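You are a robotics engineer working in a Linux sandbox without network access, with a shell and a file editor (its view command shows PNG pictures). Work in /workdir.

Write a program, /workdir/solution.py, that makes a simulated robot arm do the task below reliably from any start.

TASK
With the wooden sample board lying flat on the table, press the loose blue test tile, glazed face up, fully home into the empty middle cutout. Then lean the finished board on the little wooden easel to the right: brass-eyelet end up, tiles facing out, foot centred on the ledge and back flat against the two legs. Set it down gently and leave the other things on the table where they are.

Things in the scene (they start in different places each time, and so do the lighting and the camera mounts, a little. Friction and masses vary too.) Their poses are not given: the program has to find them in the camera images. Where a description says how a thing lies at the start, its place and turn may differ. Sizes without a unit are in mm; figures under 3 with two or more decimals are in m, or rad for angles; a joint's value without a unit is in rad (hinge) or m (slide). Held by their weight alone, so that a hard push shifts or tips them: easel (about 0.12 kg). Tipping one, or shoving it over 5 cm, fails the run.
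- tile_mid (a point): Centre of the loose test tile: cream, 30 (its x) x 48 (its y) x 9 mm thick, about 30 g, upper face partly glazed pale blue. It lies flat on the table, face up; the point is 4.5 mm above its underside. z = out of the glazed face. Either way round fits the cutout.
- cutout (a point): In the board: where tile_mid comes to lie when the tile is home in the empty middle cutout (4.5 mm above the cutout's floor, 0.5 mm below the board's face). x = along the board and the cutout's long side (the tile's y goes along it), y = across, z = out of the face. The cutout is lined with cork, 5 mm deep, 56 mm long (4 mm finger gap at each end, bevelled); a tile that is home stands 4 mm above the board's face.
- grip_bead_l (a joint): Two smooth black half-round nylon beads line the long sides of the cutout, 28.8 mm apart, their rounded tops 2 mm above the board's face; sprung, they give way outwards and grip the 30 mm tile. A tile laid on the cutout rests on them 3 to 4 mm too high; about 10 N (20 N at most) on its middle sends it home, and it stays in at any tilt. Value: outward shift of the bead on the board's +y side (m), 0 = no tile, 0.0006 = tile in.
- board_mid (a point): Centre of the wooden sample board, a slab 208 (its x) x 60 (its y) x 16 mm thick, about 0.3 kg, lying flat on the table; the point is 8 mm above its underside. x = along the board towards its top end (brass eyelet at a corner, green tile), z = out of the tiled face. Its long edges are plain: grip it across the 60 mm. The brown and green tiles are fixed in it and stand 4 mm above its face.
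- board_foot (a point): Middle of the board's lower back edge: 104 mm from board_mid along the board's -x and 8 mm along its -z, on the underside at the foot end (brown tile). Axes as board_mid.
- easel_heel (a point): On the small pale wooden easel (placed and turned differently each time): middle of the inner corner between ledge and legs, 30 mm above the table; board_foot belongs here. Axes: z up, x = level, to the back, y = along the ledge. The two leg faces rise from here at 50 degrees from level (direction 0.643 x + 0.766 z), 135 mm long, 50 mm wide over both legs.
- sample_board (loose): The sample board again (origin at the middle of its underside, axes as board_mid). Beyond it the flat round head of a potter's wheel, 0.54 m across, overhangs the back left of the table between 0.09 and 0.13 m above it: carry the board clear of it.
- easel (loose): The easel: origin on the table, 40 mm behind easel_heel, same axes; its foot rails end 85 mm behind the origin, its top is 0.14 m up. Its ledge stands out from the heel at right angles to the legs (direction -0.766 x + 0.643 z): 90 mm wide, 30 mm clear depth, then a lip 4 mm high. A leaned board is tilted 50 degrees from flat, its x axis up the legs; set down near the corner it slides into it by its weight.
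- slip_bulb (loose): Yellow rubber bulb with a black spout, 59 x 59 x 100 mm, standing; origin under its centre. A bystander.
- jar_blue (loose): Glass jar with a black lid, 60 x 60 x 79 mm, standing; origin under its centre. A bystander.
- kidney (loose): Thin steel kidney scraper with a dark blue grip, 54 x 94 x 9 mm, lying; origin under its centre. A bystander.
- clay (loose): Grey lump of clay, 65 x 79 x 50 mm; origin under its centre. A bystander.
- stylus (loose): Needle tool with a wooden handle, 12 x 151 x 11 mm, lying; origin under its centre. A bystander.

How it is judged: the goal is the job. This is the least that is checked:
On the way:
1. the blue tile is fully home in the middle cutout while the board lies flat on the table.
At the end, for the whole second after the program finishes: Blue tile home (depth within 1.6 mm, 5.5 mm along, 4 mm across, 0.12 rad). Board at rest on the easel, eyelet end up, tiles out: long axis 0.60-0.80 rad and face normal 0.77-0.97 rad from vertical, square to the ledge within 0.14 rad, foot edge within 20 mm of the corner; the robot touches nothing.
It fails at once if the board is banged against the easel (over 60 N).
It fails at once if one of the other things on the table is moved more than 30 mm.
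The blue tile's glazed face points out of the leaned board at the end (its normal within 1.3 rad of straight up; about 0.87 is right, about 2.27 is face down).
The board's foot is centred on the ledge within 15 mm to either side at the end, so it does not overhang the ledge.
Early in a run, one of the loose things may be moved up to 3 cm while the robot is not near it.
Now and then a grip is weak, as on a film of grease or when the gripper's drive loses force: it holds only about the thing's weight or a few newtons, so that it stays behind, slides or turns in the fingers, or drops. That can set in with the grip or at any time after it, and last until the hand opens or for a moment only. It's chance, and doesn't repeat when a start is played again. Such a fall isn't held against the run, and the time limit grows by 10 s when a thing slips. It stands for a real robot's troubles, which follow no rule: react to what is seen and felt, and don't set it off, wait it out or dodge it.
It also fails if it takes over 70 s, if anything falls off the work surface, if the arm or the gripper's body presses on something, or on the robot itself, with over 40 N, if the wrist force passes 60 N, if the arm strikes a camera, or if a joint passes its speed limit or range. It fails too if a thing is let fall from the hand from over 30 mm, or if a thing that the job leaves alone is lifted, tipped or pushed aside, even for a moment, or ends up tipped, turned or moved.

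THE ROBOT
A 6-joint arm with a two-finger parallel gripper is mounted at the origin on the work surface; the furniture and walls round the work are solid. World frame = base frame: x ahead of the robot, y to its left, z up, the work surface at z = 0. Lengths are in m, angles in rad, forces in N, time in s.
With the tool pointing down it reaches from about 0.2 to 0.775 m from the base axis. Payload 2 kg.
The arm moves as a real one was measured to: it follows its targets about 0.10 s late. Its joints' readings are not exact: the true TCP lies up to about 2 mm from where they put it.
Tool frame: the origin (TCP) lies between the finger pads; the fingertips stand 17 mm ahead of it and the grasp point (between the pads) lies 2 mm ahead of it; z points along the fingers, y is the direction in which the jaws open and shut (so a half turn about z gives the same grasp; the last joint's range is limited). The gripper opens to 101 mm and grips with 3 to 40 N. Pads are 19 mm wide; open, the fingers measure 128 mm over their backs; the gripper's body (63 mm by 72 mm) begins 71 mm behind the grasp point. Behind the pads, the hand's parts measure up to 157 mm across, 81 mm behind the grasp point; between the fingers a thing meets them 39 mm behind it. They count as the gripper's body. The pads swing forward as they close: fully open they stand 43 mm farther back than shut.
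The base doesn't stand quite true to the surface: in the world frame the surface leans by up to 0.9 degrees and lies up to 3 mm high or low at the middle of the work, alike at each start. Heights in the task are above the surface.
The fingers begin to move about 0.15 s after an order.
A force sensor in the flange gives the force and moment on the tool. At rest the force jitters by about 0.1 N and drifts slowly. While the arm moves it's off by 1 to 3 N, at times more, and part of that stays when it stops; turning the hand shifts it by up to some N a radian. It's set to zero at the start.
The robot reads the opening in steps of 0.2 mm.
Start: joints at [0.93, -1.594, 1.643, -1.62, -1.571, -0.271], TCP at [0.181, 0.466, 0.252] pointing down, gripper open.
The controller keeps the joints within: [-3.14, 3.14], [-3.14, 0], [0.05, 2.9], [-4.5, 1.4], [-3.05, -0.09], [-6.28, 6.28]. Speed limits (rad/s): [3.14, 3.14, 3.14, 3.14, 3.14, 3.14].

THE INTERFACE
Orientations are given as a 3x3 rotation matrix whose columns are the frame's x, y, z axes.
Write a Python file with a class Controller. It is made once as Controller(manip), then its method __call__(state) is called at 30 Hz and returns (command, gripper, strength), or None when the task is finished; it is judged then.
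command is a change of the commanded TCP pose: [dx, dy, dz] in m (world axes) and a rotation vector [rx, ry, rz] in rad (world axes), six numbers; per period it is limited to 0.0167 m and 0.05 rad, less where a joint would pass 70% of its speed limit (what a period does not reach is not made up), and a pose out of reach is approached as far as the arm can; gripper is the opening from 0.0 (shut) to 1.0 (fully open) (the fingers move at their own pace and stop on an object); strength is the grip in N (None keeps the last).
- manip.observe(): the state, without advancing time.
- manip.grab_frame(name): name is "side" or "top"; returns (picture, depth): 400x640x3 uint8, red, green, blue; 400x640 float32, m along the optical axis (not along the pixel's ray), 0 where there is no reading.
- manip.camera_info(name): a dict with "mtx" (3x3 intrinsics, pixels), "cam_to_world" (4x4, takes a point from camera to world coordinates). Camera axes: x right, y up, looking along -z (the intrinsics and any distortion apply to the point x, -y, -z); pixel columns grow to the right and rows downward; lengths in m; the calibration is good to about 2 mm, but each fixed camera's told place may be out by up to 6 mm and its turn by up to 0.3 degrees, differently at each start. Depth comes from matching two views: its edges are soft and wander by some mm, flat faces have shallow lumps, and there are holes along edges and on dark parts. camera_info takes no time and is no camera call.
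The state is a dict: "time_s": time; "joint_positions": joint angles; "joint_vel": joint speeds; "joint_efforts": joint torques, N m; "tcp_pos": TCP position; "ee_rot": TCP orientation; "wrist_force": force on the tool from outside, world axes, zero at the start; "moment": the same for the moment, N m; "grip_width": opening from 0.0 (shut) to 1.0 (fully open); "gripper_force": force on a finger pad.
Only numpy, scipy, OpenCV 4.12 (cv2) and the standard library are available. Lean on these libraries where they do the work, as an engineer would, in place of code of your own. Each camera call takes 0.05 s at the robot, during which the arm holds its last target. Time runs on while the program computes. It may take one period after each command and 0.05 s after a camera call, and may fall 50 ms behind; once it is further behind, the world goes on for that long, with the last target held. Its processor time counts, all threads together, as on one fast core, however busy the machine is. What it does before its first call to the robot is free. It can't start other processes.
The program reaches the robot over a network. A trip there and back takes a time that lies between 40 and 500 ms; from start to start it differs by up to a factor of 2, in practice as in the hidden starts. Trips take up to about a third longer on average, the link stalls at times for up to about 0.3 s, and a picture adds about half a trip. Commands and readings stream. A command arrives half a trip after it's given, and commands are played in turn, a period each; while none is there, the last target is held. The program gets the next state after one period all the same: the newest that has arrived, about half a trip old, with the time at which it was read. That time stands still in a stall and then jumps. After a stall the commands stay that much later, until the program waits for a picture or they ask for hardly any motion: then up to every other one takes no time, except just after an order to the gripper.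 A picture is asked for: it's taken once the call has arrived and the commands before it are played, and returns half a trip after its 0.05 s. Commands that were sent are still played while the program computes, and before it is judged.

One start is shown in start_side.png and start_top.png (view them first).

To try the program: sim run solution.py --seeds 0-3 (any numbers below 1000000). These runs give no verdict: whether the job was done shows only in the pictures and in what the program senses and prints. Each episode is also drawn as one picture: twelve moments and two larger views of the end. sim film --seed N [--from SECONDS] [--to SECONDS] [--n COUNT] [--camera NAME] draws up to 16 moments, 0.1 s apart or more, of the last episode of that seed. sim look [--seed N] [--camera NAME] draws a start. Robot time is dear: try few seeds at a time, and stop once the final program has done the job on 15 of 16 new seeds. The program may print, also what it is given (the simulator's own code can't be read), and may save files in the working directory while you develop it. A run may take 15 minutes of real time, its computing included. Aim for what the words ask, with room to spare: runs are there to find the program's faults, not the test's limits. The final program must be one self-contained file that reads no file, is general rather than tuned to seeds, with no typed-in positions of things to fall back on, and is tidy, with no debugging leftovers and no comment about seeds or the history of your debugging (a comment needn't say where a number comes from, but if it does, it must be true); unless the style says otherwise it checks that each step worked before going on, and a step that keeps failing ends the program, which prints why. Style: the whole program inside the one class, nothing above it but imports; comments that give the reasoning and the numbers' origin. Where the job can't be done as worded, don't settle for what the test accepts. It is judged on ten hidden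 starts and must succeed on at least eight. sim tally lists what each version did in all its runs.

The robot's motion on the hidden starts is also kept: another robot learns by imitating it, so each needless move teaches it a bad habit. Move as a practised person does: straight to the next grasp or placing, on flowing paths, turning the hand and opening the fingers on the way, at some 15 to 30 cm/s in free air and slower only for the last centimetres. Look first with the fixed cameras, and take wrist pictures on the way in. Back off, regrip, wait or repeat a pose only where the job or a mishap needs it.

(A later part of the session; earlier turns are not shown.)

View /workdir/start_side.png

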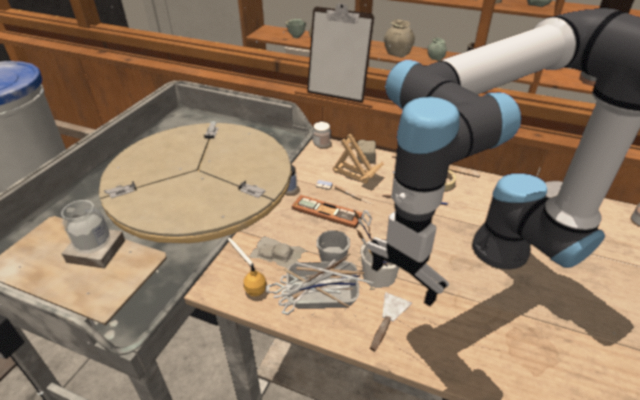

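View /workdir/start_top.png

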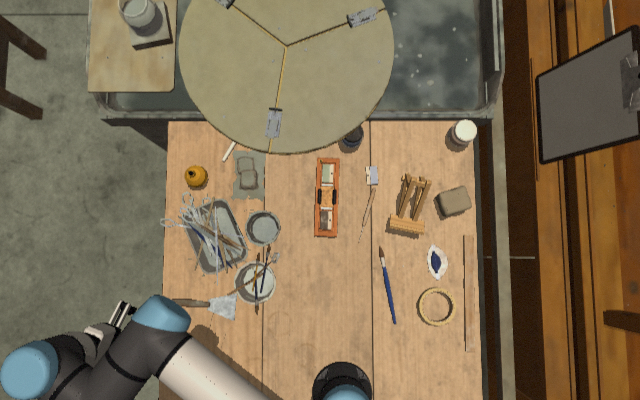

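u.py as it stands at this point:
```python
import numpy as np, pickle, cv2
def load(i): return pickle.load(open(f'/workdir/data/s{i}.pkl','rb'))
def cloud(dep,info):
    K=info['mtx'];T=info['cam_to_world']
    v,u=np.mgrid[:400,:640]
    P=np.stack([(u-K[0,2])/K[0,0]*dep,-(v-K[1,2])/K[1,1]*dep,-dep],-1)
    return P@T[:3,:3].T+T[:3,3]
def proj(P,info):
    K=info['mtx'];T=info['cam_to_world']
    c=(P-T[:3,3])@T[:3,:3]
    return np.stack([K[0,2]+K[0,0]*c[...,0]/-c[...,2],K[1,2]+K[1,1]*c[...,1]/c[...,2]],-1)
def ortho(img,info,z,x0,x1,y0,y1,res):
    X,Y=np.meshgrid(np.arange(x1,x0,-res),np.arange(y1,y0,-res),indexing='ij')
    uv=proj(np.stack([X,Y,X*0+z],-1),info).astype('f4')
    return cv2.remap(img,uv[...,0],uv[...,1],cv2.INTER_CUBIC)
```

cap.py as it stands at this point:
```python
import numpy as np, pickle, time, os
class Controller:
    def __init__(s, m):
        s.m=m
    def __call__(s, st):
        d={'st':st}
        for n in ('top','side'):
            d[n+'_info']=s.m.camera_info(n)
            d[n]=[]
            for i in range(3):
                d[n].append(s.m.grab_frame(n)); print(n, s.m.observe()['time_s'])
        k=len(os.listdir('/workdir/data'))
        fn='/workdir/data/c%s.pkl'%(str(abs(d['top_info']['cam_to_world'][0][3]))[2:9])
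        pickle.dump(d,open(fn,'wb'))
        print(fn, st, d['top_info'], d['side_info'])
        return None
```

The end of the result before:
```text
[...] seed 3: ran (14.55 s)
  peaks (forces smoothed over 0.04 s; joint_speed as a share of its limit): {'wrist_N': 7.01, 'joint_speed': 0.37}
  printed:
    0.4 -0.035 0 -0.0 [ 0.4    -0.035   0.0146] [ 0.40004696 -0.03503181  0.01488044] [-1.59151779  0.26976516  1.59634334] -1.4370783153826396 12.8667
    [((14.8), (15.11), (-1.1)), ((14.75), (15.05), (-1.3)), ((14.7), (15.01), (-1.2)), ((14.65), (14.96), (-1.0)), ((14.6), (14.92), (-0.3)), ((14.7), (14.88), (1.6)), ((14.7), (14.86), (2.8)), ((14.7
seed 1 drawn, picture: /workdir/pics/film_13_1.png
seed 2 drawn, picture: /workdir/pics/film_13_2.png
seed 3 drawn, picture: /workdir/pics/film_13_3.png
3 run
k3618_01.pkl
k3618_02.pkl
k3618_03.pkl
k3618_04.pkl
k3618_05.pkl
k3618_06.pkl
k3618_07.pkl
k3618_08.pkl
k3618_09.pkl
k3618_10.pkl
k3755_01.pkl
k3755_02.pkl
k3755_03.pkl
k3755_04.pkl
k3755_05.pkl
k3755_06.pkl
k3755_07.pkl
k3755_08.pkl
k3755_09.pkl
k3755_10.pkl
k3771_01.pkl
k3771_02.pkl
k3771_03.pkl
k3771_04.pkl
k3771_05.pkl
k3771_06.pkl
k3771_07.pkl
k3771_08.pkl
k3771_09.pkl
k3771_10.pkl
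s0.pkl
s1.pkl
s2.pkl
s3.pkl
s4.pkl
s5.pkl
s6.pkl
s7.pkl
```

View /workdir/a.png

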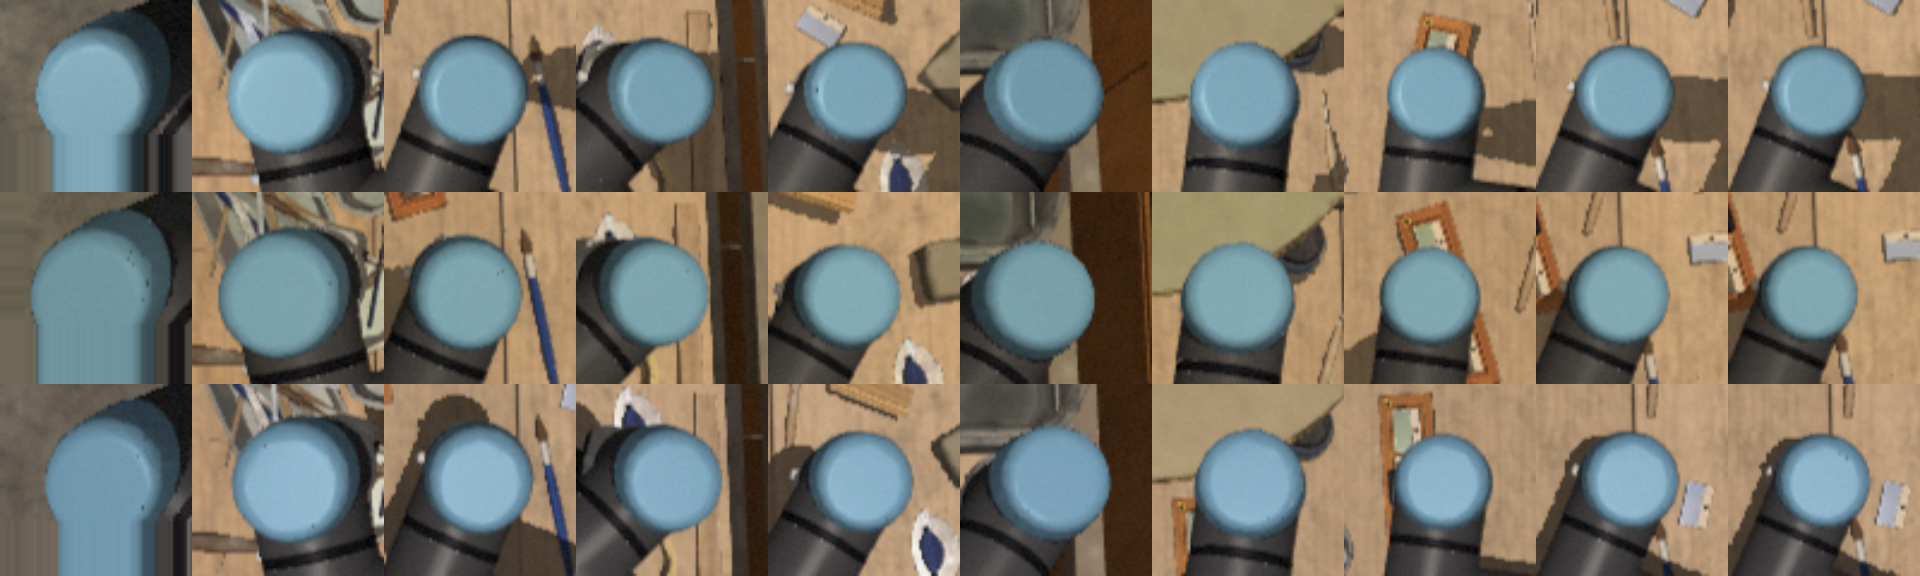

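```bash
cd /workdir; cat > cal.py <<'E'
from u import *
import glob
from scipy.optimize import least_squares
from scipy.spatial.transform import Rotation as Ro
np.set_printoptions(precision=2,suppress=True,linewidth=170)
tz=lambda P:-.00245-1e-3*(P[...,0]-.45)-.0105*P[...,1]
def cap(im,dep,st,i):
    uv=proj(st['tcp_pos']+[0,0,.36],i)
    f=im.astype('f4')+4
    m=((f[...,2]+f[...,1])/2/f[...,0]>1.22).astype('u1')
    m=cv2.morphologyEx(m,cv2.MORPH_CLOSE,np.ones((3,3)))
    m=cv2.morphologyEx(m,cv2.MORPH_OPEN,cv2.getStructuringElement(2,(15,15)))
    n,l,s,c=cv2.connectedComponentsWithStats(m)
    k=l[int(uv[1]),int(uv[0])]
    d=dep[int(uv[1])-7:int(uv[1])+8,int(uv[0])-7:int(uv[0])+8]
    return c[k],s[k,4],np.median(d)
S=[]
for k in ('3755','3618','3771'):
    obs=[];pl=[]
    for f in sorted(glob.glob(f'data/k{k}*')):
        (im,dep),st,i=pickle.load(open(f,'rb'))
        P=cloud(dep,i).reshape(-1,3)
        P=P[(P[:,0]>-.1)&(P[:,0]<.68)&(abs(P[:,1]-.05)<.37)&(abs(P[:,2])<.02)]
        Q=P
        for t in (.008,.005,.005,.005,.005,.005):
            A=np.c_[Q[:,0]-.45,Q[:,1],Q[:,0]*0+1];c=np.linalg.lstsq(A,Q[:,2]-tz(Q),rcond=None)[0];r=P[:,2]-tz(P)-np.c_[P[:,0]-.45,P[:,1],P[:,0]*0+1]@c;Q=P[abs(r)<t]
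        pl.append(c*1e3)
        if f.endswith('01.pkl'): continue
        c,a,d=cap(im,dep,st,i); obs.append((c,a,d,st['tcp_pos'],st['joint_positions'][0]))
    print(np.array(pl).T)
    S.append((i,obs,np.mean(pl,0)))
def cam(i,x):
    T=i['cam_to_world'].copy();T[:3,:3]=Ro.from_rotvec(x[:3]/1e3).as_matrix()@T[:3,:3];T[:3,3]+=x[3:]/1e3
    return dict(mtx=i['mtx'],cam_to_world=T)
def res(x,wp,pr=False):
    r=[]
    for k,(i,obs,pl) in enumerate(S):
        y=x[5+6*k:11+6*k];j=cam(i,y);T=j['cam_to_world'];e=[]
        for c,a,d,p,q in obs:
            C=p+Ro.from_euler('z',q).apply(x[:3]/1e3)
            dd=-((C-T[:3,3])@T[:3,:3])[2]
            e.append(np.r_[(proj(C,j)-c)*1.8,(np.sqrt(a/np.pi)*dd/.510-x[3]),(dd-d)*1e3-x[4]])
        r+=list((np.array(e)*[3,3,1,.7]).ravel())
        G=np.array([[.2,-.2],[.2,.3],[.65,.3],[.65,-.2]]);G=np.c_[G,tz(G)+(np.c_[G[:,0]-.45,G[:,1],[1]*4]@pl)/1e3]
        M=T@np.linalg.inv(i['cam_to_world']);G=G@M[:3,:3].T+M[:3,3];g=(G[:,2]-tz(G))*1e3
        r+=list(g*wp)+list(y/6)
        if pr: print(np.array(e).T,'\n plane',g,'cam',y)
    return np.array(r)
for wp in (0,2):
    o=least_squares(res,np.r_[0,0,360,39,10,np.zeros(18)],args=(wp,));print(o.x[:5],o.cost);res(o.x,wp,True)
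E
python3 cal.py
```

```text
[[-0.7  -0.49 -0.59  0.42  0.18  0.08 -0.2  -0.37  0.2  -0.07]
 [ 4.71  4.73  4.43  4.42  4.31  4.68  4.88  4.35  4.41  4.11]
 [-3.96 -3.89 -4.01 -3.81 -3.92 -4.03 -4.08 -3.9  -3.79 -3.9 ]]
[[2.53 1.96 2.22 2.29 2.25 1.56 1.49 1.85 2.01 2.35]
 [3.59 3.18 2.95 2.69 2.98 3.38 2.73 2.41 2.9  3.41]
 [2.45 2.45 2.68 2.7  2.64 2.47 2.47 2.56 2.55 2.56]]
[[-1.64 -1.21 -0.82 -1.23 -1.23 -0.64 -0.73 -1.4  -1.58 -1.53]
 [-2.73 -2.35 -2.95 -3.03 -2.65 -2.29 -2.8  -2.57 -2.56 -3.47]
 [ 3.    2.89  3.07  2.98  3.16  3.03  3.23  2.95  3.03  3.13]]
[ -5.31   1.36 356.62  38.06  17.35] 60.96080363957625
[[-0.55  0.81 -0.71  0.24 -0.93  0.51  0.32  0.34  0.16]
 [ 0.34  0.29 -0.25 -0.37  0.59 -0.6  -0.41  0.13  0.18]
 [ 1.04  0.34  0.47 -0.21  0.45 -0.67 -0.8  -0.38 -0.39]
 [-0.78 -0.95 -1.1   0.64  0.63 -0.39 -1.03 -0.67 -0.53]] 
 plane [ 0.05 -0.69  1.29  2.02] cam [-5.96 -4.52  2.52 -3.35  1.06  4.04]
[[-0.83  0.59 -0.47  0.14 -0.56  0.72  0.29  0.24  0.05]
 [ 0.43  0.2  -0.34 -0.33  0.41 -0.38 -0.13  0.03  0.01]
 [ 0.88  0.1   0.46 -0.16  0.31 -0.71 -0.71 -0.37 -0.44]
 [-1.23 -0.91  0.02 -0.1   1.66  0.95  0.21 -0.27 -0.55]] 
 plane [-0.28 -0.59  1.43  1.74] cam [-3.64 -2.42  2.65 -8.45  3.83 -2.28]
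[[-0.89  0.57 -0.37  0.04 -0.41  0.7   0.27  0.21  0.05]
 [ 0.63  0.3  -0.14  0.01  0.05 -0.72 -0.48  0.15  0.13]
 [ 1.05  0.39  0.59 -0.07  0.6  -0.53 -0.68 -0.3  -0.28]
 [-0.53  0.39  1.16  0.87  2.17  0.78 -0.23 -0.25  0.04]] 
 plane [1.24 0.05 1.73 2.92] cam [ 0.36 -4.92  0.66 -7.69  4.4  -1.76]
[ -5.4    0.8  355.85  38.05  17.17] 70.40008894686308
[[-0.49  0.78 -0.86  0.23 -0.97  0.43  0.42  0.41  0.27]
 [ 0.52  0.39 -0.14 -0.4   0.76 -0.54 -0.66 -0.06 -0.09]
 [ 1.08  0.36  0.48 -0.21  0.42 -0.67 -0.8  -0.37 -0.38]
 [-0.08 -0.5  -0.87  0.71  0.15 -0.43 -0.85 -0.45 -0.3 ]] 
 plane [-0.36 -0.44  0.21  0.29] cam [-4.67 -1.58  2.01 -1.02 -0.55  3.49]
[[-0.69  0.59 -0.65  0.11 -0.59  0.68  0.36  0.28  0.11]
 [ 0.62  0.31 -0.23 -0.36  0.61 -0.33 -0.39 -0.17 -0.26]
 [ 0.91  0.13  0.48 -0.15  0.29 -0.71 -0.7  -0.35 -0.43]
 [-0.58 -0.4   0.39  0.07  1.33  0.93  0.41  0.03 -0.24]] 
 plane [-0.49 -0.41  0.26  0.18] cam [-2.86  0.59  2.16 -6.    2.68 -2.76]
[[-1.05  0.53 -0.4   0.09 -0.34  0.56  0.33  0.31  0.19]
 [ 0.84  0.46  0.03 -0.03  0.07 -0.75 -0.72 -0.01 -0.1 ]
 [ 1.05  0.39  0.57 -0.09  0.55 -0.55 -0.7  -0.31 -0.29]
 [-0.4   0.23  0.74  0.34  1.12  0.2  -0.6  -0.62 -0.33]] 
 plane [ 0.16 -0.27  0.23  0.66] cam [ 1.88 -2.32  0.12 -5.57  2.53 -2.88]
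```

```bash
cd /workdir; python3 -c "
from u import *
o=[];h=[]
for i,(u,v) in ((0,(405,166)),(2,(408,151)),(4,(423,163)),(6,(402,162))):
    d=load(i); im,dep=d['top'][0]
    o.append(cv2.resize(im[v-40:v+40,u-30:u+30],None,fx=8,fy=8,interpolation=cv2.INTER_CUBIC)[...,::-1])
    z=cloud(dep,d['top_info'])[...,2]
    c=cv2.applyColorMap(np.clip((z+0.01)/0.16*255,0,255).astype('u1'),cv2.COLORMAP_TURBO);c[dep==0]=0
    h.append(cv2.resize(c[v-40:v+40,u-30:u+30],None,fx=8,fy=8,interpolation=cv2.INTER_NEAREST))
cv2.imwrite('a.png',np.vstack([np.hstack(o),np.hstack(h)]))
"
```

View /workdir/a.png

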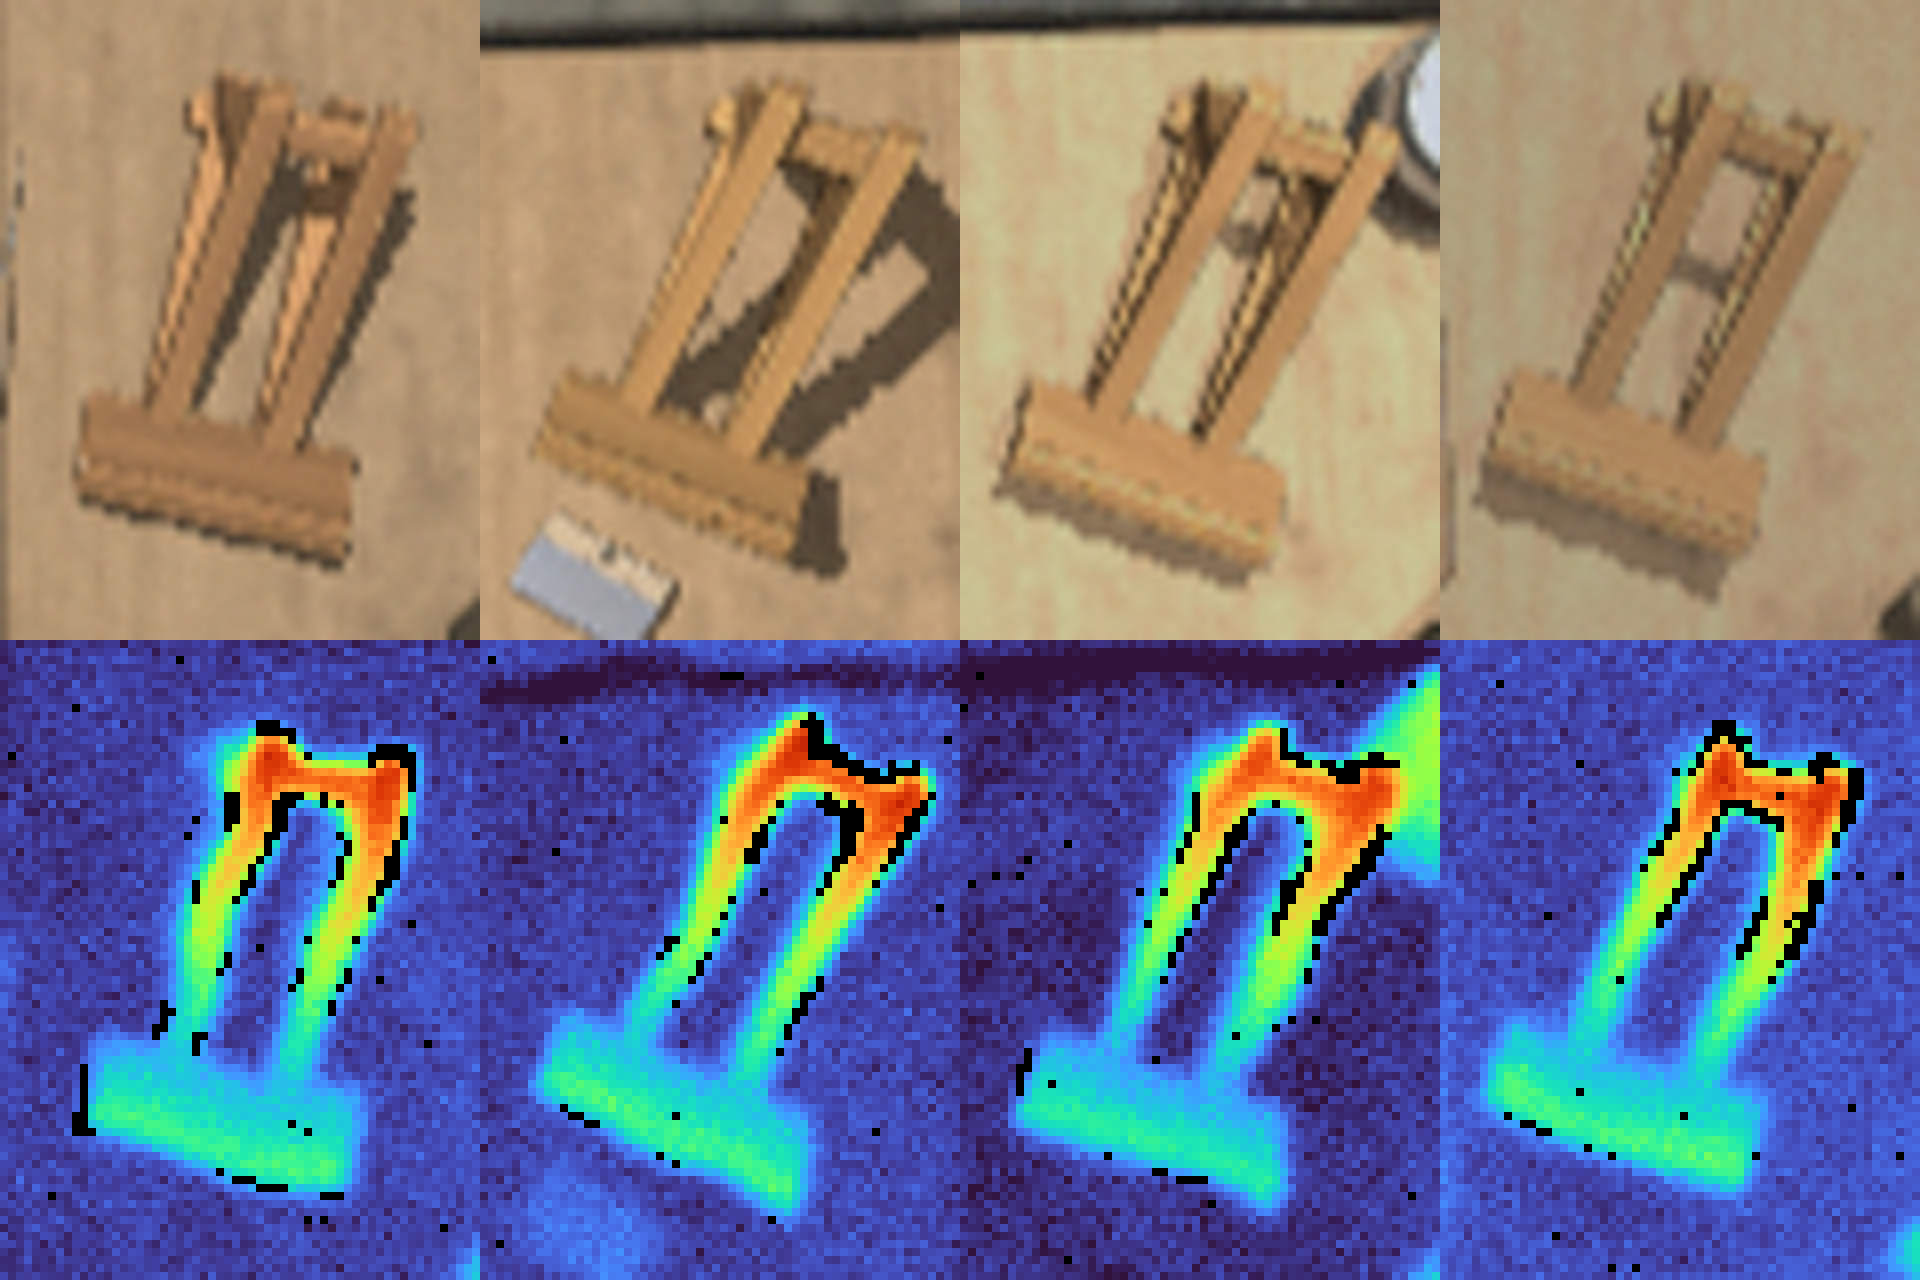

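```bash
cd /workdir; cat > cap.py <<'E'
import pickle
class Controller:
    def __init__(s, m): s.m=m
    def __call__(s, st):
        d={'st':st,'top_info':s.m.camera_info('top'),'top':[s.m.grab_frame('top')]}
        fn='/workdir/data/c%s.pkl'%(str(abs(d['top_info']['cam_to_world'][0][3]))[2:9])
        pickle.dump(d,open(fn,'wb')); print(fn)
E
i=8; for f in $(sim run cap.py --seeds 8-31 | grep pkl); do mv $f data/s$i.pkl; i=$((i+1)); done
python3 -c "
from u import *
o=[]
for i in range(8,32):
    d=load(i); im,dep=d['top'][0]
    o.append(cv2.resize(im[110:290,280:500],None,fx=1.5,fy=1.5,interpolation=cv2.INTER_CUBIC))
cv2.imwrite('a.png',np.vstack([np.hstack(o[i:i+6]) for i in range(0,24,6)])[...,::-1])
d=load(0);P=cloud(d['top'][0][1],d['top_info'])[d['top'][0][1]>0]
for x in np.arange(.7,.15,-.05): print('%.2f'%x,[int(1e3*P[(abs(P[:,0]-x)<.025)&(abs(P[:,1]-y)<.025)&(P[:,2]<.24),2].max(initial=-.001)) for y in np.arange(.5,-.5,-.05)])
"
```

View /workdir/a.png

```text
0.70 [0, 3, 10, 130, 132, 133, 137, 141, 137, 136, 133, 137, 128, 20, 9, 9, 86, 82, 11, -1]
0.65 [-1, 1, 3, 60, 129, 131, 147, 148, 136, 138, 134, 132, 6, 133, 130, 10, 84, 81, -1, -1]
0.60 [-1, 1, 80, 84, 9, 130, 135, 131, 132, 131, 19, 12, 14, 111, 122, 11, 10, 12, -1, -1]
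0.55 [-1, 1, 60, 58, 8, 27, 17, 5, 8, 28, 26, 15, 55, 59, 57, 31, 47, 11, -1, -1]
0.50 [-1, 8, 47, 47, 40, 13, 10, 7, 6, 26, 23, 17, 11, 57, 56, 56, 57, 22, -1, -1]
0.45 [-1, 37, 66, 65, 67, 54, 56, 52, 17, 27, 19, 6, 17, 17, 9, 56, 54, 10, -1, -1]
0.40 [-1, 30, 65, 72, 73, 56, 66, 46, 23, 29, 12, 8, 10, 4, 13, 14, 17, 18, -1, -1]
0.35 [-1, 3, 36, 64, 73, 76, 129, 119, 7, 8, 6, 10, 14, 10, 13, 13, 15, 18, -1, -1]
0.30 [-1, 2, 22, 42, 72, 78, 92, 67, 10, 10, 8, 8, 14, 7, 14, 12, 12, 17, -1, -1]
0.25 [229, 40, 57, 209, 76, 87, 99, 66, 6, 9, 7, 9, 13, 10, 29, 30, 28, 18, -1, -1]
0.20 [171, 15, 119, 150, 12, 32, 97, 8, 9, 6, 10, 9, 9, 13, 30, 30, 29, 18, -1, -1]
```

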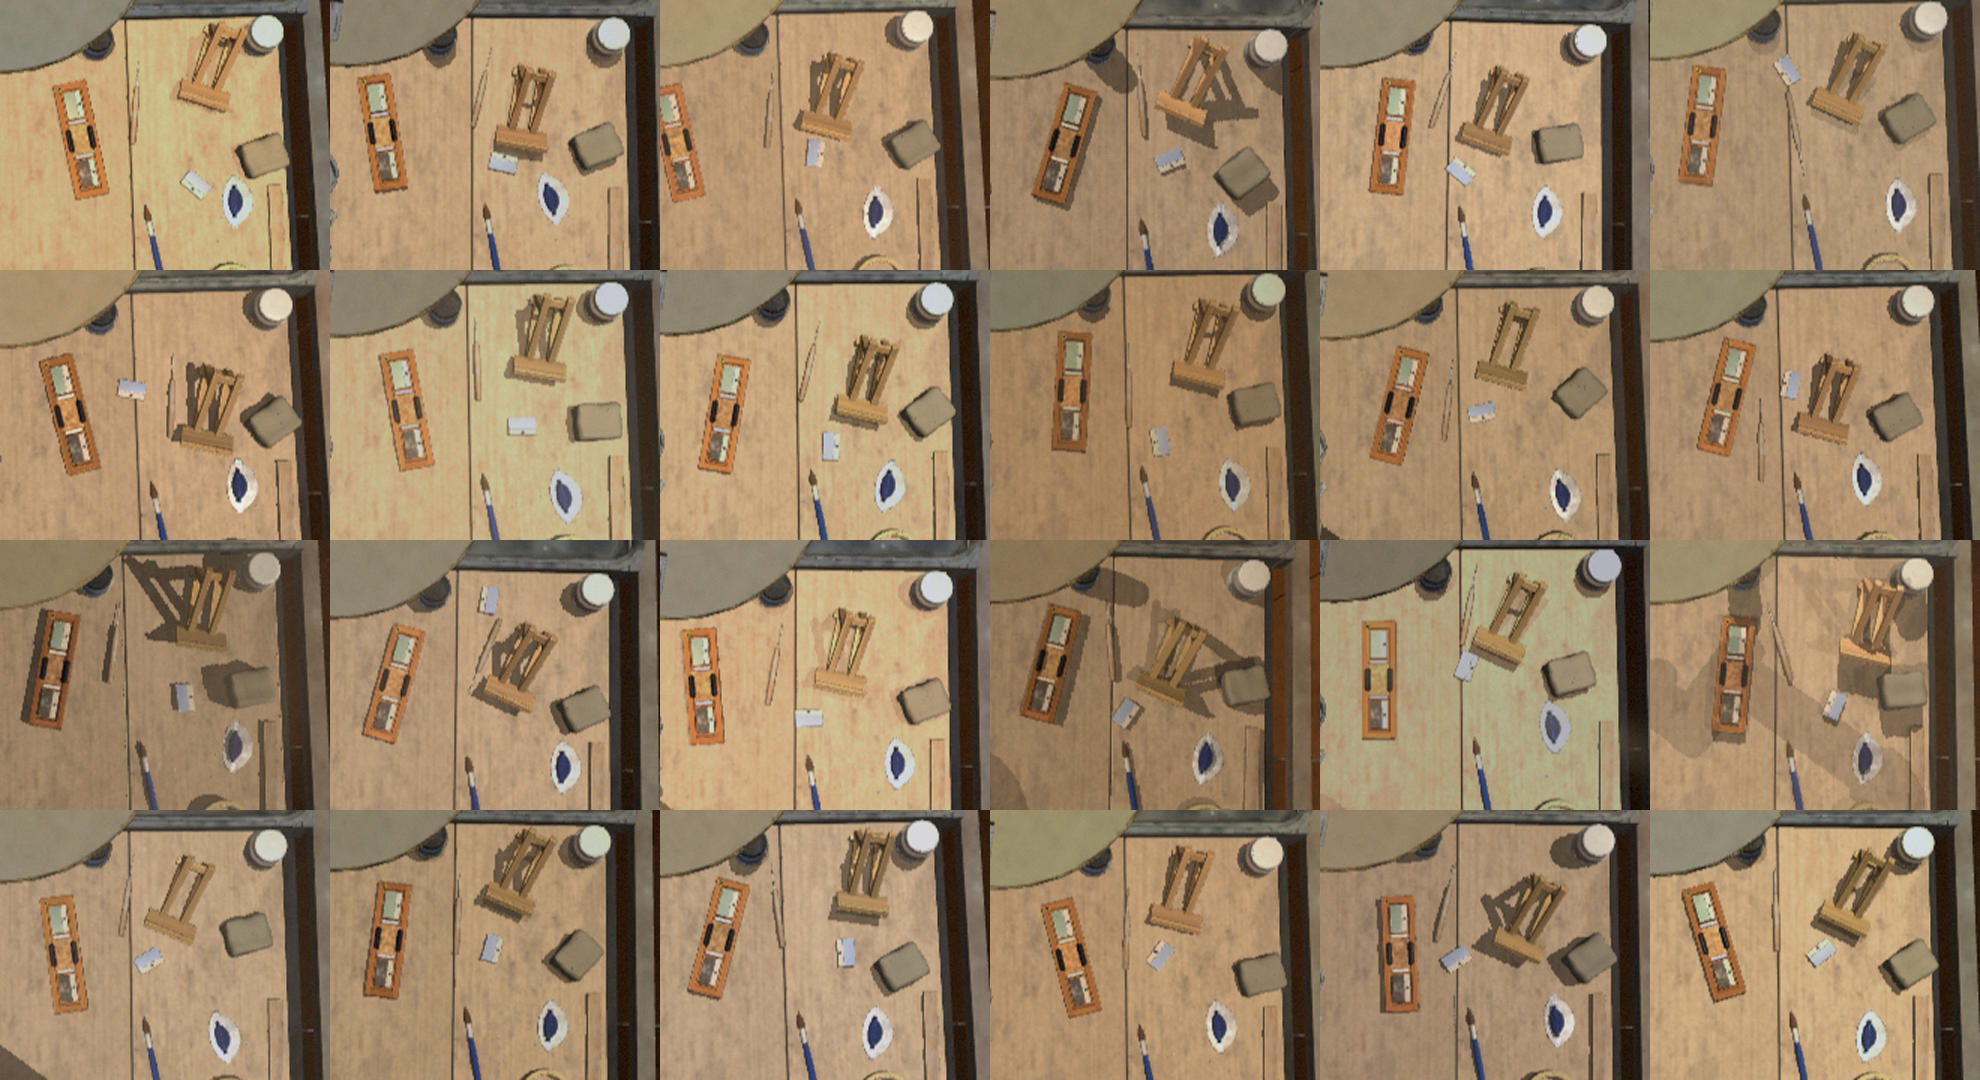

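```bash
cd /workdir; cat > p_head.py <<'E'
import itertools

import cv2
import numpy as np
from scipy import ndimage
from scipy.interpolate import BSpline
from scipy.optimize import minimize
from scipy.spatial.transform import Rotation


class Controller:
    """Presses the blue tile into the sample board, then leans the board on the easel.

    Poses are 4x4 matrices in the table frame: the base frame levelled so that the work
    surface is z = 0. The job is a generator that yields one TCP target per period.
    """

    class Stop(Exception):
        """A step keeps failing or cannot be done."""

    DT = 1 / 30
    UP = np.array([0.0, 0.0, 1.0])

    # The robot's mounting, found by touching the bare table at five places: the surface's
    # lean (rotation vector) and its height under the base.
    TABLE_LEAN = (-0.0105, 0.001, 0.0)
    TABLE_HEIGHT = -0.002
    # Middle of the blue wrist cap's outline from the TCP, hand pointing down, in axes that turn
    # with joint 1. Fitted to top pictures of the arm in known poses.
    CAP = np.array([-0.0054, 0.0008, 0.356])
    CAP_RADIUS = 0.038

    # Sizes from the task.
    TILE = np.array([0.030, 0.048, 0.009])
    BOARD = np.array([0.208, 0.060, 0.016])
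    LEAN = np.radians(50)
    LEG = np.array([np.cos(LEAN), 0, np.sin(LEAN)])
    LEDGE = np.array([-np.sin(LEAN), 0, np.cos(LEAN)])
    HEEL_HEIGHT = 0.030
E
cat > p_see.py <<'E'

    # ------------------------------------------------------------------ geometry

    @staticmethod
    def pose(pos=(0, 0, 0), rotvec=(0, 0, 0)):
        T = np.eye(4)
        T[:3, :3] = cv2.Rodrigues(np.array(rotvec, float))[0]
        T[:3, 3] = pos
        return T

    @staticmethod
    def apply(T, points):
        return np.asarray(points) @ T[:3, :3].T + T[:3, 3]

    @staticmethod
    def grid(*axes):
        return np.stack(np.meshgrid(*axes, indexing="ij"), -1).reshape(-1, len(axes)).astype(float)

    @staticmethod
    def turn(A, B):
        """Rotation vector, in table axes, from pose A to pose B."""
        return Rotation.from_matrix(B[:3, :3] @ A[:3, :3].T).as_rotvec()

    @staticmethod
    def gap(A, B):
        return np.linalg.norm(A[:3, 3] - B[:3, 3])

    def rim(self, size, out, z, step):
        """Points along the sides of a centred rectangle, set `out` outside them."""
        a, b = size[0] / 2, size[1] / 2
        xs, ys = (np.linspace(-h + 0.003, h - 0.003, int(2 * h / step) + 1) for h in (a, b))
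        return np.vstack([self.grid(xs, [-b - out, b + out], z),
                          self.grid([-a - out, a + out], ys, z)])

    # ------------------------------------------------------------------ camera

    def project(self, points):
        c = (points - self.camera[:3, 3]) @ self.camera[:3, :3]
        return c[..., :2] / c[..., 2:] * [-self.mtx[0, 0], self.mtx[1, 1]] + self.mtx[:2, 2]

    def sample(self, image, points):
        uv = self.project(points).astype(np.float32)
        values = cv2.remap(image, uv.reshape(-1, uv.shape[-2], 2), None, cv2.INTER_LINEAR)
        return values.reshape(uv.shape[:-1])

    def look(self, calibrate=False):
        """Takes a top picture and turns it into a point cloud and colour maps."""
        picture, depth = self.manip.grab_frame("top")
        rgb = picture.astype(np.float32)
        # Holes lie along edges: fill them with the nearest surface around, the safe side.
        depth = np.where(depth > 0, depth, np.float32(3))
        depth = np.where(depth < 3, depth, cv2.erode(depth, np.ones((3, 3))))
        local = self.rays * depth[..., None]
        if calibrate:
            self.level_camera(local[::3, ::3].reshape(-1, 3))
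            self.shift_camera(rgb)
        self.cloud = cv2.transform(local, self.camera[:3])
        x, y, self.height = cv2.split(self.cloud)
        self.smooth_height = cv2.GaussianBlur(self.height, (0, 0), 1)
        radius = cv2.magnitude(x, y)
        self.in_reach = (x > 0.15) & (radius > 0.2) & (radius < 0.775)
        # Nothing on the table stands as high as 0.22 m, not even the leaned board: that is the arm.
        arm = cv2.dilate((self.height > 0.22).astype(np.uint8), np.ones((5, 5)))
        self.visible = (1 - arm).astype(np.float32)

        # Colours are taken relative to the bare table, which cancels the lighting. Plain
        # differences keep edges where they are; divided by brightness they ignore shadows.
        bare = (self.in_reach & (abs(self.height) < 0.003))[::4, ::4]
        r, g, b = cv2.split(rgb / np.median(rgb[::4, ::4][bare], axis=0))
        self.brightness = (r + g + b) / 3 + 0.05
        self.red, self.blue, self.pale = r - g, b - r, b - 0.5 * r
        self.redness = self.red / self.brightness
        self.blueness = self.blue / self.brightness

    def level_camera(self, local):
        """Corrects the camera's told tilt and height so that the table is at z = 0."""
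        for band in (0.015, 0.007, 0.005, 0.005, 0.005):
            p = self.apply(self.camera, local)
            p = p[(abs(p[:, 2]) < band) & (np.hypot(p[:, 0], p[:, 1]) < 0.68)]
            foot = self.camera[:3, 3] * [1, 1, 0]
            a, b, c = np.linalg.lstsq(np.c_[p[:, :2] - foot[:2], np.ones(len(p))], p[:, 2], rcond=None)[0]
            self.camera[:3, :3] = self.pose(rotvec=(-b, a, 0))[:3, :3] @ self.camera[:3, :3]
            self.camera[2, 3] -= c

    def shift_camera(self, rgb):
        """Corrects the camera's told place by where it sees the robot's own blue wrist cap.

        As told, it may be a centimetre out at the table, and the beads catch only about 4 mm.
        """
        self.read(self.manip.observe())
        base = self.pose(self.tcp[:3, 3], (0, 0, self.state["joint_positions"][0]))
        cap = self.apply(base, self.CAP)
        expected = self.project(cap)
        u, v = np.round(expected).astype(int) - 45
        if min(u, v) < 0 or u + 90 > rgb.shape[1] or v + 90 > rgb.shape[0]:
            return
        r, g, b = cv2.split(rgb[v:v + 90, u:u + 90] + 4)
        mask = ((g + b) / 2 > 1.22 * r).astype(np.uint8)
        mask = cv2.morphologyEx(mask, cv2.MORPH_CLOSE, np.ones((3, 3)))
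        mask = cv2.morphologyEx(mask, cv2.MORPH_OPEN, cv2.getStructuringElement(cv2.MORPH_ELLIPSE, (15, 15)))
        _, labels, stats, centres = cv2.connectedComponentsWithStats(mask)
        blob = labels[45, 45]
        scale = (self.camera[:3, 3] - cap) @ self.camera[:3, 2] / self.mtx[0, 0]
        radius = np.sqrt(stats[blob, cv2.CC_STAT_AREA] / np.pi) * scale
        if blob and abs(radius - self.CAP_RADIUS) < 0.002:
            slope = (self.project(cap + 0.001 * np.eye(3)[:2]) - expected).T / 0.001
            self.camera[:2, 3] -= np.linalg.solve(slope, centres[blob] + (u, v) - expected)
            self.calibrated = True

    # ------------------------------------------------------------------ finding things

    def blobs(self, mask, least, most):
        """The points of each patch of `mask` whose pixel count is in the given range."""
        _, labels, stats, _ = cv2.connectedComponentsWithStats((mask & self.in_reach).astype(np.uint8))
        return [self.cloud[box][labels[box] == i] for i, box in enumerate(ndimage.find_objects(labels), 1)
                if least <= stats[i, cv2.CC_STAT_AREA] <= most]

    def score(self, model, T, moves):
        """How well a model fits at T after each move (x, y, turn) in its own plane.

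        A model is a list of (map, points, weight); the score is the weighted sum of the maps'
        means at the points.
        """
        moves = np.atleast_2d(moves)
        c, s = np.cos(moves[:, 2:]), np.sin(moves[:, 2:])
        total = 0
        for image, points, weight in model:
            x, y, z = points.T
            moved = np.stack([c * x - s * y + moves[:, :1], s * x + c * y + moves[:, 1:2], z + 0 * c], -1)
            total = total + weight * self.sample(image, self.apply(T, moved)).mean(1)
        return total

    def moved(self, T, move):
        return T @ self.pose((move[0], move[1], 0), (0, 0, move[2]))

    def search(self, model, guesses, moves):
        """The best (score, pose) among all moves from all guesses."""
        best = (-np.inf, None)
        for T in guesses:
            scores = self.score(model, T, moves)
            if scores.max() > best[0]:
                best = (scores.max(), self.moved(T, moves[scores.argmax()]))
        return best

    def refine(self, model, T, step, length):
        """The nearby (score, pose) that fits best; `length` scales turns against shifts."""
        unit = np.array([step, step, step / length])
        fit = minimize(lambda m: -self.score(model, T, m * unit)[0], np.zeros(3), method="Nelder-Mead",
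                       options=dict(initial_simplex=np.vstack([np.eye(3), np.zeros(3)]) - 0.25,
                                    xatol=0.05, fatol=1, maxfev=80))
        return -fit.fun, self.moved(T, fit.x * unit)

    def vote(self, image, level, spread):
        """+1 where a map is clearly above a level, -1 clearly below, 0 behind the arm."""
        return np.clip((image - level) / spread, -1, 1) * self.visible

    def edge_model(self, image, T, inside, outside):
        """Contrast across an outline, leaving out what the arm hides."""
        seen = self.sample(self.visible, self.apply(T, np.stack([inside, outside]))).min(0) > 0.99
        return [(image, inside[seen], 1), (image, outside[seen], -1)]

    def find_tile(self):
        """Pose of tile_mid, or None: a bluish raised patch of the tile's size."""
        mask = (self.blueness > 0.3) & (self.smooth_height > 0.003) & (self.smooth_height < 0.04)
        guesses = []
        # The tile covers some 200 pixels and its glaze 130.
        for points in self.blobs(ndimage.binary_opening(mask), 50, 330):
            centre = points.mean(0)
            x, y, _ = self.apply(np.linalg.inv(self.board), centre)
            # The fixed tiles are 65 mm from the board's middle and can look as pale.
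            if np.hypot(abs(x) - 0.065, y) < 0.014 and centre[2] < 0.024:
                continue
            top = self.TILE[2] if centre[2] < 0.013 else np.median(points[:, 2])
            guesses.append(self.pose((*centre[:2], top - self.TILE[2] / 2)))
        z = self.TILE[2] / 2
        bluish = self.vote(self.blueness, 0.12, 0.12)
        face = self.grid(np.linspace(-0.012, 0.012, 5), np.linspace(-0.021, 0.021, 6), z)
        model = [(bluish, face, 0.5), (bluish, self.rim(self.TILE, 0.004, z, 0.008), -0.5)]
        shifts = np.linspace(-0.006, 0.006, 5)
        _, T = self.search(model, guesses, self.grid(shifts, shifts, np.arange(0, np.pi, 0.2)))
        if T is None:
            return None
        fit, T = self.refine(model, T, 0.002, 0.025)
        self.dbg['tile'] = fit
        if fit < 0.6:
            return None
        inside, outside = (self.rim(self.TILE, out, z, 0.002) for out in (-0.002, 0.002))
        return self.refine(self.edge_model(self.pale, T, inside, outside), T, 0.001, 0.025)[1]

    def fit_board(self, guesses, moves, needed):
        """Pose of board_mid, or None: a frame of red wood with none outside it or on its tiles."""
        z = self.BOARD[2] / 2
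        wood = self.vote(self.redness, 0.2, 0.12)
        green = self.grid(np.linspace(0.047, 0.083, 5), [0, 0.005, 0.010], z + 0.004)
        brown = green * [-1, 1, 1]
        model = [(wood, self.rim(self.BOARD, -0.004, z, 0.016), 0.5),
                 (wood, self.rim(self.BOARD, 0.005, z, 0.016), -0.3),
                 (wood, np.vstack([green, brown])[::3], -0.2)]
        _, T = self.search(model, guesses, moves)
        if T is None:
            return None
        fit, T = self.refine(model, T, 0.003, 0.08)
        self.dbg['board'] = fit
        if fit < needed:
            return None
        inside, outside = (self.rim(self.BOARD, out, z, 0.003) for out in (-0.002, 0.002))
        return self.refine(self.edge_model(self.red, T, inside, outside), T, 0.001, 0.08)[1]

    def find_board(self):
        """The board lying face up anywhere on the table, or None."""
        mask = (self.redness > 0.25) & (self.smooth_height > 0.007) & (self.smooth_height < 0.03)
        guesses = []
        for points in self.blobs(ndimage.binary_closing(mask), 300, 2500):
            centre, (a, b), angle = cv2.minAreaRect(points[:, :2].copy())
            guesses.append(self.pose((*centre, self.BOARD[2] / 2), (0, 0, np.radians(angle + 90 * (a < b)))))
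        shifts = np.linspace(-0.008, 0.008, 5)
        T = self.fit_board(guesses, self.grid(shifts, shifts, [-0.06, 0, 0.06]), 0.65)
        if T is None:
            return None
        # The green tile, at the eyelet end, is much lighter than the brown one.
        tile = self.grid(np.linspace(0.047, 0.083, 6), np.linspace(-0.011, 0.011, 5), 0.012)
        top, foot = (self.sample(self.brightness, self.apply(T, tile * [end, 1, 1])).mean() for end in (1, -1))
        return T if top > foot else self.moved(T, (0, 0, np.pi))

    def find_easel(self):
        """Pose of easel_heel, or None: matched by its heights, then trued on the ledge's outline."""
        def ledge(out, ys):
            g = self.grid(out, ys)
            return g[:, :1] * self.LEDGE + g[:, 1:] * [0, 1, 0]

        def near(height, tolerance):
            return self.vote(-abs(self.height - np.float32(height)), -tolerance, tolerance)

        across = np.linspace(-0.038, 0.038, 5)
        legs = [self.grid(0, [-0.019, 0.019], 0) + u * self.LEG for u in (0.04, 0.08, 0.115)]
        around = np.vstack([ledge(0.055, across), ledge([0.005, 0.03], [-0.055, 0.055]),
                            self.grid(0, [-0.042, 0.042], 0) + 0.03 * self.LEG])
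        model = [(near(self.HEEL_HEIGHT + p[0, 2], 0.03), p, 0.13) for p in legs]
        model += [(near(0.042, 0.02), ledge([0.01, 0.028], across), 0.36), (near(0, 0.025), around, 0.25)]
        # The upper halves of the legs stand out above 0.09 m, about 70 mm behind the heel.
        guesses = [self.pose((*points[:, :2].mean(0), self.HEEL_HEIGHT))
                   for points in self.blobs((self.height > 0.095) & (self.height < 0.16), 50, 500)]
        x, y, a = self.grid([-0.012, 0, 0.012], [-0.012, 0, 0.012], np.arange(0, 2 * np.pi, 0.13)).T
        _, T = self.search(model, guesses, np.c_[x - 0.07 * np.cos(a), y - 0.07 * np.sin(a), a])
        if T is None:
            return None
        fit, T = self.refine(model, T, 0.005, 0.05)
        self.dbg['easel'] = fit; self.dbg['e0'] = T
        if fit < 0.6:
            return None
        # Depth edges wander, colour edges do not: the easel is yellower than the table. Seen from
        # above, the ledge with its lip and its own thickness reaches from the heel to 33 mm before it.
        inside, outside = (self.rim((0.033, 0.090), out, 0, 0.003) - [0.0165, 0, 0] for out in (-0.002, 0.002))
        for points in (inside, outside):
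            points[:, 2] = np.interp(points[:, 0], [-0.033, -0.025, 0], [0.017, 0.021, 0])
        return self.refine(self.edge_model(-self.blueness, T, inside, outside), T, 0.002, 0.05)[1]
E
cat > t1.py <<'E'
from u import *
import time
src=open('p_head.py').read()+open('p_see.py').read()+'''
    def __init__(self, manip):
        self.manip = manip; self.dbg={}
        self.to_table = np.linalg.inv(self.pose((0, 0, self.TABLE_HEIGHT), self.TABLE_LEAN))
        info = manip.camera_info("top")
        self.mtx = np.array(info["mtx"]); self.camera = self.to_table @ info["cam_to_world"]
        v, u = np.mgrid[:400, :640]
        self.rays = (np.dstack([u, v, np.ones_like(u)]) @ np.linalg.inv(self.mtx).T * [1, -1, -1]).astype(np.float32)
    def read(self,st):
        self.state=st;T=np.eye(4);T[:3,:3]=st['ee_rot'];T[:3,3]=st['tcp_pos'];self.tcp=self.to_table@T
'''
exec(src)
cv2.setNumThreads(1)
class M:
    def __init__(s,d): s.d=d
    def camera_info(s,n): return s.d['top_info']
    def grab_frame(s,n): return s.d['top'][0]
    def observe(s): return s.d['st']
def patch(c,im,T,xs,ys,zf):
    g=c.grid(xs,ys,0);g[:,2]=zf(g[:,0]);uv=c.project(c.apply(T,g)).astype('f4').reshape(len(xs),len(ys),2)
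    return cv2.remap(im,uv,None,cv2.INTER_CUBIC)
if __name__=='__main__':
  o=[];H=[]
  for i in range(32):
    d=load(i);c=Controller(M(d));t=[time.time()]
    c.look(True);t+=[time.time()];c.board=b=c.find_board();t+=[time.time()];ti=c.find_tile();t+=[time.time()];e=c.find_easel();t+=[time.time()]
    f=lambda T:None if T is None else np.r_[T[:3,3]*1e3,np.degrees(np.arctan2(T[1,0],T[0,0]))].round().astype(int)
    print(i,f(b),f(ti),f(e),f(np.linalg.inv(e)@c.dbg.pop('e0')) if e is not None else '',{k:round(float(v),2) for k,v in c.dbg.items() if k!='e0'},(np.diff(t)*1e3).astype(int))
    if ti is None or e is None: continue
    im=d['top'][0][0];r=lambda a,n:np.linspace(a,-a,n)
    A=patch(c,im,b,r(.12,241),r(.04,81),lambda x:.008);cv2.rectangle(A,(10,16),(70,224),(0,255,0))
    B=patch(c,im,ti,r(.025,121),r(.0333,161),lambda x:.0045);cv2.rectangle(B,(22,24),(138,96),(0,255,0))
    C=patch(c,im,e,r(.045,120),r(.06,161),lambda x:np.interp(x,[-.033,-.025,0,.1],[.017,.021,0,.119]));cv2.rectangle(C,(20,60),(140,103),(0,255,0))
    H.append(patch(c,c.height,e,np.arange(-.04,.1,.005),[-.035,-.019,.019,.035],lambda x:np.interp(x,[-.033,-.025,0,.1],[.017,.021,0,.119])))
    o.append(np.hstack([A,np.vstack([B,C])]))
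  o+=[o[0]*0]*(32-len(o))
  x=np.arange(-.04,.1,.005);print((np.c_[x,.03+np.interp(x,[-.033,-.025,0,.1],[.017,.021,0,.119]),np.median(H,0)]*1e3).round(1))
  cv2.imwrite('a.png',np.vstack([np.hstack(o[i:i+8]) for i in range(0,32,8)])[...,::-1])
E
python3 t1.py
```

View /workdir/a.png

```text
0 [484  35   8 -17] [ 457 -127    4    9] [ 556 -151   30  -13] [ 0 -1  0  0] {'board': 0.83, 'tile': 0.84, 'easel': 0.81} [27 25 27 37]
1 [487  38   8  15] [ 464 -161    4    2] [ 568 -148   30  -18] [-1 -2  0  2] {'board': 0.95, 'tile': 0.86, 'easel': 0.8} [28 25 38 39]
2 [476  39   8 -14] [ 524 -144    4  147] [ 574 -175   30  -25] [-8  1  0 -1] {'board': 0.76, 'tile': 0.87, 'easel': 0.79} [22 23 32 42]
Traceback (most recent call last):
ValueError: not enough values to unpack (expected 2, got 0)

During handling of the above exception, another exception occurred:

Traceback (most recent call last):
  File "/workdir/t1.py", line 28, in <module>
    c.look(True);t+=[time.time()];c.board=b=c.find_board();t+=[time.time()];ti=c.find_tile();t+=[time.time()];e=c.find_easel();t+=[time.time()]
                                                                               ~~~~~~~~~~~^^
  File "<string>", line 208, in find_tile
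numpy.linalg.LinAlgError: 0-dimensional array given. Array must be at least two-dimensional
```

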